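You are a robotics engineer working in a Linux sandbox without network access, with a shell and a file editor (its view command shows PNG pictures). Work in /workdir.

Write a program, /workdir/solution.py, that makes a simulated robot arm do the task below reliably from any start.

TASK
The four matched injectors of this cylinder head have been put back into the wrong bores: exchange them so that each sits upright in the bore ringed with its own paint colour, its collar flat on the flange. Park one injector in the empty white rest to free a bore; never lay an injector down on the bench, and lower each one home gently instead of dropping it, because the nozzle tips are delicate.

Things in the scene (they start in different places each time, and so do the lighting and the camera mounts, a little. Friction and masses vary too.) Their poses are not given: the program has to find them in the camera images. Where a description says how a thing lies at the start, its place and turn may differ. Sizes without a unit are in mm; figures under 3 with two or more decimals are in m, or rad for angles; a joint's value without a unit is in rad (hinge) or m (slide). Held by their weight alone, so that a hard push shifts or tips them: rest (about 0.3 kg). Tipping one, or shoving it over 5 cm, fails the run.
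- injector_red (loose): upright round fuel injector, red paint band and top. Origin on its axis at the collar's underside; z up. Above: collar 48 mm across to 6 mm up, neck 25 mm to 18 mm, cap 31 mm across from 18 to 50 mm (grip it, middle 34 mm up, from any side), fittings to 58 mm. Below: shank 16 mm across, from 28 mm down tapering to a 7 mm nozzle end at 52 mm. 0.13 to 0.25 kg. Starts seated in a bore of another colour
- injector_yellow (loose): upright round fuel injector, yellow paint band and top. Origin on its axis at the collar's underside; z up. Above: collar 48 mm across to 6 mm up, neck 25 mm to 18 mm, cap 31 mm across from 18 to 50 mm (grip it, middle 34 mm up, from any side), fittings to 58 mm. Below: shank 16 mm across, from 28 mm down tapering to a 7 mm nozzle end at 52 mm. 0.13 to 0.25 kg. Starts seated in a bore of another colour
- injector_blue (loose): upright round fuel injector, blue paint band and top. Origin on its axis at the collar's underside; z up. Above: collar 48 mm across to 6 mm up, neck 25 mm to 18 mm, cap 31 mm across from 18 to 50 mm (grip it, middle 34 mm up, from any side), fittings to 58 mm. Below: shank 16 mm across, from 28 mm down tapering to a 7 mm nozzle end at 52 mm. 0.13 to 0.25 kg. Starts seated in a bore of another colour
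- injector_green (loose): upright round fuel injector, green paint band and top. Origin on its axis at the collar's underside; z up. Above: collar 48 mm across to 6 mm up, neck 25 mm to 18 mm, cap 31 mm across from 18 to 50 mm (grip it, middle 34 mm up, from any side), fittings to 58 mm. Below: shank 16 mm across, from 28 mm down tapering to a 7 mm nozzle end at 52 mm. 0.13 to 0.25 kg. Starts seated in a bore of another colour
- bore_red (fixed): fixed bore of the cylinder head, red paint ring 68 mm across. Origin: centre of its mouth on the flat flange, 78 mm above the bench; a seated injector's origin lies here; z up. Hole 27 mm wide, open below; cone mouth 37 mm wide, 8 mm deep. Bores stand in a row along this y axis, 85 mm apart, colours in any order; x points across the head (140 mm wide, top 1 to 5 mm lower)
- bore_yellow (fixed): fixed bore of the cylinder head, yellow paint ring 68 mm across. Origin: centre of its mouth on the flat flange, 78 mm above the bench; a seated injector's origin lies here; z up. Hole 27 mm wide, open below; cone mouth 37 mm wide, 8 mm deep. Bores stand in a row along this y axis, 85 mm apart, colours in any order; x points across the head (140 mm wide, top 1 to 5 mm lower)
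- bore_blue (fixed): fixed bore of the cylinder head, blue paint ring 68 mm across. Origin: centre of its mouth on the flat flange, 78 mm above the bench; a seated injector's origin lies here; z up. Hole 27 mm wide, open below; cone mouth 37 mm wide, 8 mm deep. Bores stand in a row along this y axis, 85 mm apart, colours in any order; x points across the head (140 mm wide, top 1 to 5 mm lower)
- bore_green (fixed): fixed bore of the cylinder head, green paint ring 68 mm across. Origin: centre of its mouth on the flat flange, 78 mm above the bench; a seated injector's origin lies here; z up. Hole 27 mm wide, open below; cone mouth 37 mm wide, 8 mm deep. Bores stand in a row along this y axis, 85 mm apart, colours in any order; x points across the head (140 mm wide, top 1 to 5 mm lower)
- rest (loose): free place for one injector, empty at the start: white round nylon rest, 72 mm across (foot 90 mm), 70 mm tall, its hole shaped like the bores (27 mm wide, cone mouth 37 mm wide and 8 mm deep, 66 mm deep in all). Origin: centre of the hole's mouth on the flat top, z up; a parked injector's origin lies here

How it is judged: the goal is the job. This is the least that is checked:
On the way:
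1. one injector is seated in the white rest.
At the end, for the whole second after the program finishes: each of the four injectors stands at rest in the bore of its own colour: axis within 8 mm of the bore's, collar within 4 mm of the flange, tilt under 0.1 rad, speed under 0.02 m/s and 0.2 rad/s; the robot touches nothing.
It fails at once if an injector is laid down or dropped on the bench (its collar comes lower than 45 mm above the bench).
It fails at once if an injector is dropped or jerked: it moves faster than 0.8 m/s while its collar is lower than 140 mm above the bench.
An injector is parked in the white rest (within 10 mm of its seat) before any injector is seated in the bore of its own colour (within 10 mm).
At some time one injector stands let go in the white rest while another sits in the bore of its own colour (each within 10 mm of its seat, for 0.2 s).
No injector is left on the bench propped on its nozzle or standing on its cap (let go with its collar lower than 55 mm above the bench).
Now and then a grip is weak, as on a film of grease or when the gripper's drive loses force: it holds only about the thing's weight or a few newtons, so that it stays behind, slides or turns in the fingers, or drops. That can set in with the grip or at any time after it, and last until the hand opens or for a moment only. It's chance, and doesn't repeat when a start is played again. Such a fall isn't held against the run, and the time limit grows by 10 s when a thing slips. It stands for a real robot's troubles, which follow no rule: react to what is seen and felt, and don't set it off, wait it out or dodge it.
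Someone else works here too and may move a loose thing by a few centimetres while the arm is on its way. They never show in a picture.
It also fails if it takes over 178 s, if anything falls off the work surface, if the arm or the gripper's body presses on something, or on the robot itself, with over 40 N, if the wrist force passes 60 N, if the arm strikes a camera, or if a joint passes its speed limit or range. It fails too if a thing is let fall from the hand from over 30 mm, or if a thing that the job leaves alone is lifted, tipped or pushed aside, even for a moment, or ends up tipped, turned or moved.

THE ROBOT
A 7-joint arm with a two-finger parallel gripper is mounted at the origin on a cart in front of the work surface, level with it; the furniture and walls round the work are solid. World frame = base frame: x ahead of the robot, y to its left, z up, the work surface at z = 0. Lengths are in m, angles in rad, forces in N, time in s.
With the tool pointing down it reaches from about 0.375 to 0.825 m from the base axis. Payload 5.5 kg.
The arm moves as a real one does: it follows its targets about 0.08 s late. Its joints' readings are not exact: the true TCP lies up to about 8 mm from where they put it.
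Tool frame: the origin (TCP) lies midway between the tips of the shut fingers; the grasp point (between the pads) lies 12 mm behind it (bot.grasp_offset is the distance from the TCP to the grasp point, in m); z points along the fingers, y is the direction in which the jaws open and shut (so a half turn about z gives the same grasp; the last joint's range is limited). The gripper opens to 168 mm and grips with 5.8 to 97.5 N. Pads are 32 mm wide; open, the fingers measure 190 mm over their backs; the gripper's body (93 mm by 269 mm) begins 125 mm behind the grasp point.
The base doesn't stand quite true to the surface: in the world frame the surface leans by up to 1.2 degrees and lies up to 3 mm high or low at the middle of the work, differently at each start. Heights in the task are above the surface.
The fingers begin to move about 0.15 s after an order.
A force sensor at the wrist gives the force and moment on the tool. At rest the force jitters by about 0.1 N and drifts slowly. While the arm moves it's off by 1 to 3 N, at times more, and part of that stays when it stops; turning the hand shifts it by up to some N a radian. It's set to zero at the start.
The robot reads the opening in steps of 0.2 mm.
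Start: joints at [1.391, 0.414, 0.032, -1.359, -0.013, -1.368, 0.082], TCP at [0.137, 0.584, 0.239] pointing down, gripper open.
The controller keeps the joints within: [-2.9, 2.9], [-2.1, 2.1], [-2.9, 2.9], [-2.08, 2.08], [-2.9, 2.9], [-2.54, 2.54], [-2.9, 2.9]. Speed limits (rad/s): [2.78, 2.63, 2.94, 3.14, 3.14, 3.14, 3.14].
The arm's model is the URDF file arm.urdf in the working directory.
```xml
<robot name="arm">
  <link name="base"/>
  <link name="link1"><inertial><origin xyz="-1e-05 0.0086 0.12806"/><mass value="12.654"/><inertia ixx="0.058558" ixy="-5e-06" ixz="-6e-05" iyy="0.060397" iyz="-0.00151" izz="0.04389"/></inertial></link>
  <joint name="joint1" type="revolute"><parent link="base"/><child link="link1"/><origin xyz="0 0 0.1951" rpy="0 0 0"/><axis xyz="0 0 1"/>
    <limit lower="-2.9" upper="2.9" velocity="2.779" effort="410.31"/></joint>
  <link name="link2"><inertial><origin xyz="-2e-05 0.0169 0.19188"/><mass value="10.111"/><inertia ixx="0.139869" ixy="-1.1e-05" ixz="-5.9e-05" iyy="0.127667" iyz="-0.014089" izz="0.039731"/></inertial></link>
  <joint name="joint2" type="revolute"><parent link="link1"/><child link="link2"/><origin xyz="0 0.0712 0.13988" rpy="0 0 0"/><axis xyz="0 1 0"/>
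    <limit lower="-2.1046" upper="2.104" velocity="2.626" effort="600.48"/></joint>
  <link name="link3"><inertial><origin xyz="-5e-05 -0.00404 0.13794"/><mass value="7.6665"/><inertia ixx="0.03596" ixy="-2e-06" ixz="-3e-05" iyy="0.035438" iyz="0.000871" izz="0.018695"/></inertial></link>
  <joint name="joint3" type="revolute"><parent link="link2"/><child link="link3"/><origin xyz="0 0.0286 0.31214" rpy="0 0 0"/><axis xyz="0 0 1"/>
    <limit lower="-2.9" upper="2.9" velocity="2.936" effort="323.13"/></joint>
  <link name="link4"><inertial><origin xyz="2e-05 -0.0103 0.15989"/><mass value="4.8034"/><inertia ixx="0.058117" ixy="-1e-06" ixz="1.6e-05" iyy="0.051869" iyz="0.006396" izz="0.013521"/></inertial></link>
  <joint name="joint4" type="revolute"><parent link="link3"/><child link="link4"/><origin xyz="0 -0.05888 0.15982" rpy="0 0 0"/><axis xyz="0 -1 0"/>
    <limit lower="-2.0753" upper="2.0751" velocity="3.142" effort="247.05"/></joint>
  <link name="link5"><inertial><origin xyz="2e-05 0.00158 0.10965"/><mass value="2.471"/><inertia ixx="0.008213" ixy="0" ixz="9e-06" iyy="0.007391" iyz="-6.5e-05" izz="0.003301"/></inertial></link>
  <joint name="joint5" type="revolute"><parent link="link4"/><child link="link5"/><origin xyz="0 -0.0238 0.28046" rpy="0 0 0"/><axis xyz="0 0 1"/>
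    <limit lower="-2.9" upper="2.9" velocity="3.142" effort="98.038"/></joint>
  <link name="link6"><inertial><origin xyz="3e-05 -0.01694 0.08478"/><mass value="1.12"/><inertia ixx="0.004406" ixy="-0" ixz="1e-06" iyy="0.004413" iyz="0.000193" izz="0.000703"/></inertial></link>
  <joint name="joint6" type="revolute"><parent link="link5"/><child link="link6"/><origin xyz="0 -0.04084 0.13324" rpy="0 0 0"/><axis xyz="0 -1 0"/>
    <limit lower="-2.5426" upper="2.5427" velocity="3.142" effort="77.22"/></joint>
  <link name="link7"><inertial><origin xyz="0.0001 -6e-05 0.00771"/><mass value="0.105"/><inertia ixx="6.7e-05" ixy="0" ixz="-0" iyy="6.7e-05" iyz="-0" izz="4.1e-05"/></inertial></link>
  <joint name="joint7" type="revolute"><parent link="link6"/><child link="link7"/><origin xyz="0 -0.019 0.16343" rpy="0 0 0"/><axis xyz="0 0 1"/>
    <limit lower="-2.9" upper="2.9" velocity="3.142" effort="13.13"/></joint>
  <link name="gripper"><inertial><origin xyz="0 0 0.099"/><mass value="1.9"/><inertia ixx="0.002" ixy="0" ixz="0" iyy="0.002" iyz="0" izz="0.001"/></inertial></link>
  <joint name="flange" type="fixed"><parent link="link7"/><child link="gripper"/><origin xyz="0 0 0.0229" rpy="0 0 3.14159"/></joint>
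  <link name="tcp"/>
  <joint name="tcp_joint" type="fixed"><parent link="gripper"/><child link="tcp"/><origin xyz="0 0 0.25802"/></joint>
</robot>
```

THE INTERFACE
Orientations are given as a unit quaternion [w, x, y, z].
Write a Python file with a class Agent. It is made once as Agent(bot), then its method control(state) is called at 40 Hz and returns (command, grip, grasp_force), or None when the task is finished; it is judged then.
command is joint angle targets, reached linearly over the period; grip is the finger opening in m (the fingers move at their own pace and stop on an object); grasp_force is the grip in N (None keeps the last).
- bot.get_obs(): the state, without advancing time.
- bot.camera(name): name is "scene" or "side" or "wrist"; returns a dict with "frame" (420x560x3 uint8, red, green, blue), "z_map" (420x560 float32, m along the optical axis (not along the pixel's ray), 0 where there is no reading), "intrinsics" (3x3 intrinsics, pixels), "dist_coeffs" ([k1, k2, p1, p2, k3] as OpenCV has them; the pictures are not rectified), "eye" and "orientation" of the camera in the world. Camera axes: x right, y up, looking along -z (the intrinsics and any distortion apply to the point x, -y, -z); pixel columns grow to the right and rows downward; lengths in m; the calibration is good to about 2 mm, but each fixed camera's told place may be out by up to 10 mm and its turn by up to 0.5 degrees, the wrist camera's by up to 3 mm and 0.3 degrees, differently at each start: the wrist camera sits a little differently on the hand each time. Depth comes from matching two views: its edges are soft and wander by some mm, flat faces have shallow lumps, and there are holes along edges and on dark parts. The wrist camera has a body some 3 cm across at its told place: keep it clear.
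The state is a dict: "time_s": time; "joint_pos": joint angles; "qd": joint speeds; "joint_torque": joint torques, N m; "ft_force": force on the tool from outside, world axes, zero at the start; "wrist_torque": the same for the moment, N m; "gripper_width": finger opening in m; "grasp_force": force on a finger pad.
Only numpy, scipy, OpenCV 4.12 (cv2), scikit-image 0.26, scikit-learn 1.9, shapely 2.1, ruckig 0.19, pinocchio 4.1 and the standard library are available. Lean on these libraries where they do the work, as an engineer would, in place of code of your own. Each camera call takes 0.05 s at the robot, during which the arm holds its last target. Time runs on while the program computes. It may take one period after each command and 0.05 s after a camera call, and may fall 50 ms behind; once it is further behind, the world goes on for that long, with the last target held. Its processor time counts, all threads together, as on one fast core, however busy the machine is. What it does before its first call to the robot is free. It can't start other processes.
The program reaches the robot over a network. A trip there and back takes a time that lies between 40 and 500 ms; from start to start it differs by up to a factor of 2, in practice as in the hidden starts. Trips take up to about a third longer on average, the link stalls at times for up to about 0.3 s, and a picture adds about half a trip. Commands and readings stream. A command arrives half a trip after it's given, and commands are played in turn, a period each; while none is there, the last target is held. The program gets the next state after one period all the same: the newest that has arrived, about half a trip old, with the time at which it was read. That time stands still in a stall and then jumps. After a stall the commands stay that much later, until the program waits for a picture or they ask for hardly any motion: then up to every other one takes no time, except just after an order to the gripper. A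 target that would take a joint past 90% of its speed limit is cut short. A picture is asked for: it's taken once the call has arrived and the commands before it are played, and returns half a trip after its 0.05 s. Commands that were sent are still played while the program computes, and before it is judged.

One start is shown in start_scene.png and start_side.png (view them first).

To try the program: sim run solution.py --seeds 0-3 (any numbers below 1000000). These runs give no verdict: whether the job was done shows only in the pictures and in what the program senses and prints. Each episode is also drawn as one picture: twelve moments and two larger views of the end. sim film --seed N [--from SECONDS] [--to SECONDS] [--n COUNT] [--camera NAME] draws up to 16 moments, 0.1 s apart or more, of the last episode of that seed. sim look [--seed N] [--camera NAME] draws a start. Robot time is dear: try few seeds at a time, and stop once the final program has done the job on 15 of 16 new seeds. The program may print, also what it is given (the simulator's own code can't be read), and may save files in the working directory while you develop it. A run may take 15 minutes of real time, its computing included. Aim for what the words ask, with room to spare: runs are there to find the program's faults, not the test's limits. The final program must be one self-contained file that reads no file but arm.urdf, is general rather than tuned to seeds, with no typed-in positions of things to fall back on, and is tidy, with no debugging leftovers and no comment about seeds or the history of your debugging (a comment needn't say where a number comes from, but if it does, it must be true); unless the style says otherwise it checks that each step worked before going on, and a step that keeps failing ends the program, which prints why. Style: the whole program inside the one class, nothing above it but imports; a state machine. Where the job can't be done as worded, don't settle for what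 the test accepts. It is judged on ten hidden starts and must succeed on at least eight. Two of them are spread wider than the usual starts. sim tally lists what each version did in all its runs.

View /workdir/start_scene.png

View /workdir/start_side.png

```bash
cd /workdir; ls -la; sim --help; cat arm.urdf | head -5; nproc; which python python3; python3 -c "import cv2, pinocchio, ruckig; print('ok')"
```

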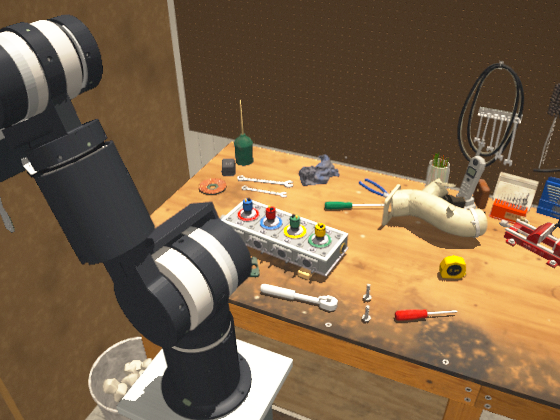

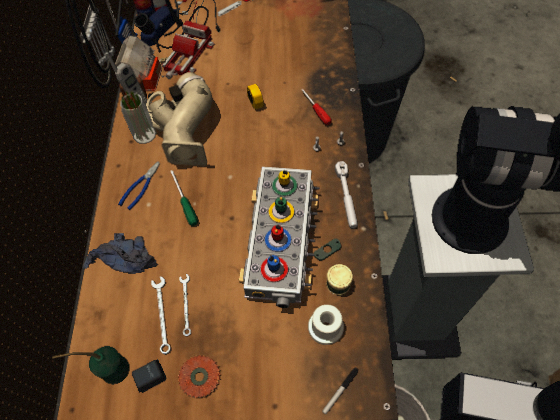

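```text
total 788
drwxr-xr-x  3 agent agent   4096 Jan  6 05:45 .
drwxr-xr-x 23 root  root    4096 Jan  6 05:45 ..
-rw-r--r--  1 agent agent   3487 Jan  1  1970 arm.urdf
drwxr-xr-x  2 agent agent   4096 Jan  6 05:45 pics
-rw-r--r--  1 agent agent 379683 Jan  1  1970 start_scene.png
-rw-r--r--  1 agent agent 407222 Jan  1  1970 start_side.png
usage: sim [-h] {run,look,film,tally} ...

positional arguments:
  {run,look,film,tally}

options:
  -h, --help            show this help message and exit
<robot name="arm">
  <link name="base"/>
  <link name="link1"><inertial><origin xyz="-1e-05 0.0086 0.12806"/><mass value="12.654"/><inertia ixx="0.058558" ixy="-5e-06" ixz="-6e-05" iyy="0.060397" iyz="-0.00151" izz="0.04389"/></inertial></link>
  <joint name="joint1" type="revolute"><parent link="base"/><child link="link1"/><origin xyz="0 0 0.1951" rpy="0 0 0"/><axis xyz="0 0 1"/>
    <limit lower="-2.9" upper="2.9" velocity="2.779" effort="410.31"/></joint>
4
/bin/python
/bin/python3
ok
```

```bash
cd /workdir; for c in run look film tally; do sim $c --help; done; ls pics; sim tally
```

```bash
cd /workdir; for s in 1 2 3 4 5 6; do sim look --seed $s --camera side; done; sim look --seed 1 --camera wrist; ls pics
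```

```text
usage: sim run [-h] [--seeds SEEDS] [--film] program

positional arguments:
  program

options:
  -h, --help     show this help message and exit
  --seeds SEEDS
  --film
usage: sim look [-h] [--seed SEED] [--camera CAMERA]

options:
  -h, --help       show this help message and exit
  --seed SEED
  --camera CAMERA
usage: sim film [-h] [--seed SEED] [--from START] [--to STOP] [--n N]
                [--camera CAMERA]

options:
  -h, --help       show this help message and exit
  --seed SEED
  --from START
  --to STOP
  --n N
  --camera CAMERA
usage: sim tally [-h] [program]

positional arguments:
  program

options:
  -h, --help  show this help message and exit
no runs yet
```

```text
picture: /workdir/pics/look_1.png
picture: /workdir/pics/look_2.png
picture: /workdir/pics/look_3.png
picture: /workdir/pics/look_4.png
picture: /workdir/pics/look_5.png
picture: /workdir/pics/look_6.png
picture: /workdir/pics/look_7.png
look_1.png
look_2.png
look_3.png
look_4.png
look_5.png
look_6.png
look_7.png
```

```bash
cd /workdir; python3 -c "
import cv2,numpy as np
im=[cv2.imread(f'pics/look_{i}.png') for i in range(1,8)]
print([i.shape for i in im])
im=[cv2.resize(i,(560,420)) for i in im]+[np.zeros((420,560,3),np.uint8)]*2
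cv2.imwrite('m.png',np.vstack([np.hstack(im[i:i+3]) for i in (0,3,6)]))"
```

View /workdir/m.png

```text
[(420, 560, 3), (420, 560, 3), (420, 560, 3), (420, 560, 3), (420, 560, 3), (420, 560, 3), (420, 560, 3)]
```

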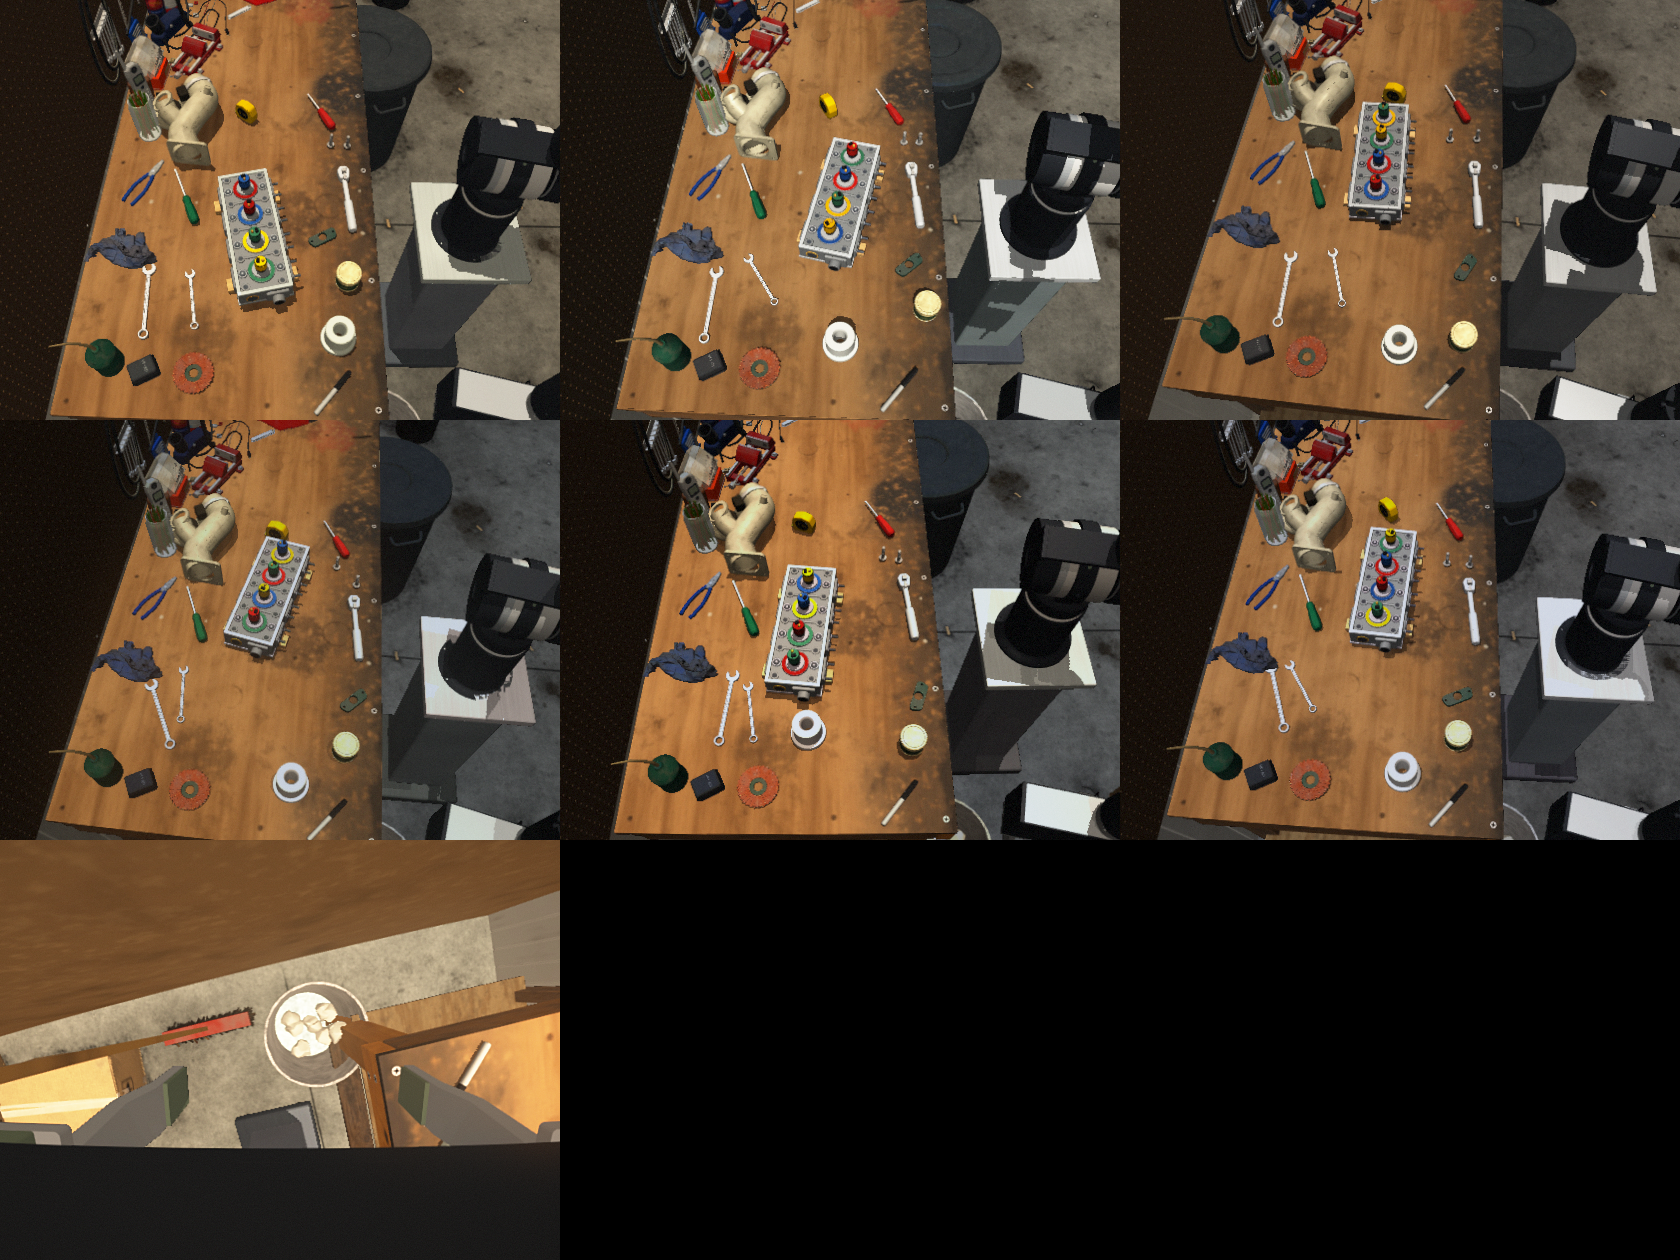

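```bash
cd /workdir; mkdir -p dev data; cat > dev/probe0.py <<'E'
import numpy as np, pickle, time
class Agent:
    def __init__(s,bot):
        s.bot=bot; s.n=0
        print([a for a in dir(bot) if not a.startswith('_')], bot.grasp_offset)
    def control(s,st):
        s.n+=1
        if s.n==1:
            print(st)
            d={}
            for c in ('scene','side','wrist'):
                d[c]=s.bot.camera(c); print(c,{k:v for k,v in d[c].items() if k not in('frame','z_map')}, s.bot.get_obs()['time_s'])
            d['st']=st
            pickle.dump(d,open('data/p0.pkl','wb'))
            s.q=st['joint_pos']
        print(s.n,st['time_s'],st['gripper_width'],st['ft_force'])
        if s.n>12: return None
        return s.q,0.1,None
E
sim run dev/probe0.py --seeds 1
```

```text
seed 1: ran (2.43 s)
  peaks (forces smoothed over 0.04 s; joint_speed as a share of its limit): {'wrist_N': 0.08, 'joint_speed': 0.0}
  printed:
    ['Unreachable', 'camera', 'get_obs', 'grasp_offset'] 0.0115
    {'time_s': 0.0, 'joint_pos': array([ 1.39051337,  0.41455952,  0.0321572 , -1.35976072, -0.01311754,
           -1.36840229,  0.08149542]), 'qd': array([-0.00180727, -0.00015396,  0.00203361,  0.00195168,  0.00120759,
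            0.00131903,  0.00079115]), 'joint_torque': array([-1.24364546e+00, -8.82279092e+01, -4.01323183e+00,  3.55726703e+01,
           -2.27943607e+00,  1.08475449e-01,  1.00105979e-02]), 'ft_force': array([0., 0., 0.]), 'wrist_torque': array([ 0.00228114, -0.00521915,  0.00154414]), 'grasp_force': 0.0, 'gripper_width': 0.16766399999999998}
    scene {'intrinsics': array([[539.47850055,   0.        , 279.23978446],
           [  0.        , 539.47850055, 211.93614258],
           [  0.        ,   0.        ,   1.        ]]), 'dist_coeffs': array([-0.09857722,  0.        ,  0.        ,  0.        ,  0.        ]), 'eye': array([-0.62124048, -0.52159169,  1.09180055]), 'orientation': array([ 0.75699853,  0.38066582, -0.23238174, -0.47754108])} 0.175
    side {'intrinsics': array([[511.21108683,   0.        , 287.33540862],
           [  0.        , 511.21108683, 214.82367614],
           [  0.        ,   0.        ,   1.        ]]), 'dist_coeffs': array([-0.06255646,  0.        ,  0.        ,  0.        ,  0.        ]), 'eye': array([0.52134155, 0.72569525, 1.25888238]), 'orientation': array([-0.0097898 ,  0.00493185,  0.2696191 ,  0.96290466])} 0.425
    wrist {'intrinsics': array([[314.34936474,   0.        , 281.9464229 ],
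           [  0.        , 314.34936474, 213.41869142],
           [  0.        ,   0.        ,   1.        ]]), 'dist_coeffs': array([-0.07085635,  0.        ,  0.        ,  0.        ,  0.        ]), 'eye': array([0.14370207, 0.6589695 , 0.47543152]), 'orientation': array([ 0.98792939, -0.10481891,  0.01091966, -0.11353094])} 0.6833
    1 0.0 0.16766399999999998 [0. 0. 0.]
    2 0.7167 0.16766399999999998 [ 0.01432717 -0.04895341  0.04191521]
    3 0.7417 0.16766399999999998 [ 0.06908564 -0.11342932  0.06250448]
    4 0.7583 0.16766399999999998 [-0.10623054  0.04413148 -0.04662566]
    5 0.7833 0.16766399999999998 [ 0.02360562 -0.01567481  0.01196446]
    6 0.8083 0.16766399999999998 [ 0.07022782 -0.02033683  0.04031066]
    7 0.8417 0.16766399999999998 [ 0.12595523 -0.04279497  0.04282125]
    8 0.8667 0.16766399999999998 [ 0.08381665 -0.04369068  0.04486223]
    9 0.8833 0.16766399999999998 [ 0.03789794  0.02122622 -0.09580359]
    10 0.9083 0.16766399999999998 [ 0.07730574  0.02351988 -0.0767685 ]
    11 0.9333 0.16766399999999998 [-0.02595845  0.09965595  0.04594733]
    12 0.9583 0.16766399999999998 [0.02822463 0.07622267 0.00594069]
    13 0.9917 0.166824 [ 0.0579151  -0.06787424 -0.28135235]
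seed 1 drawn, picture: /workdir/pics/film_1_1.png
1 run
```

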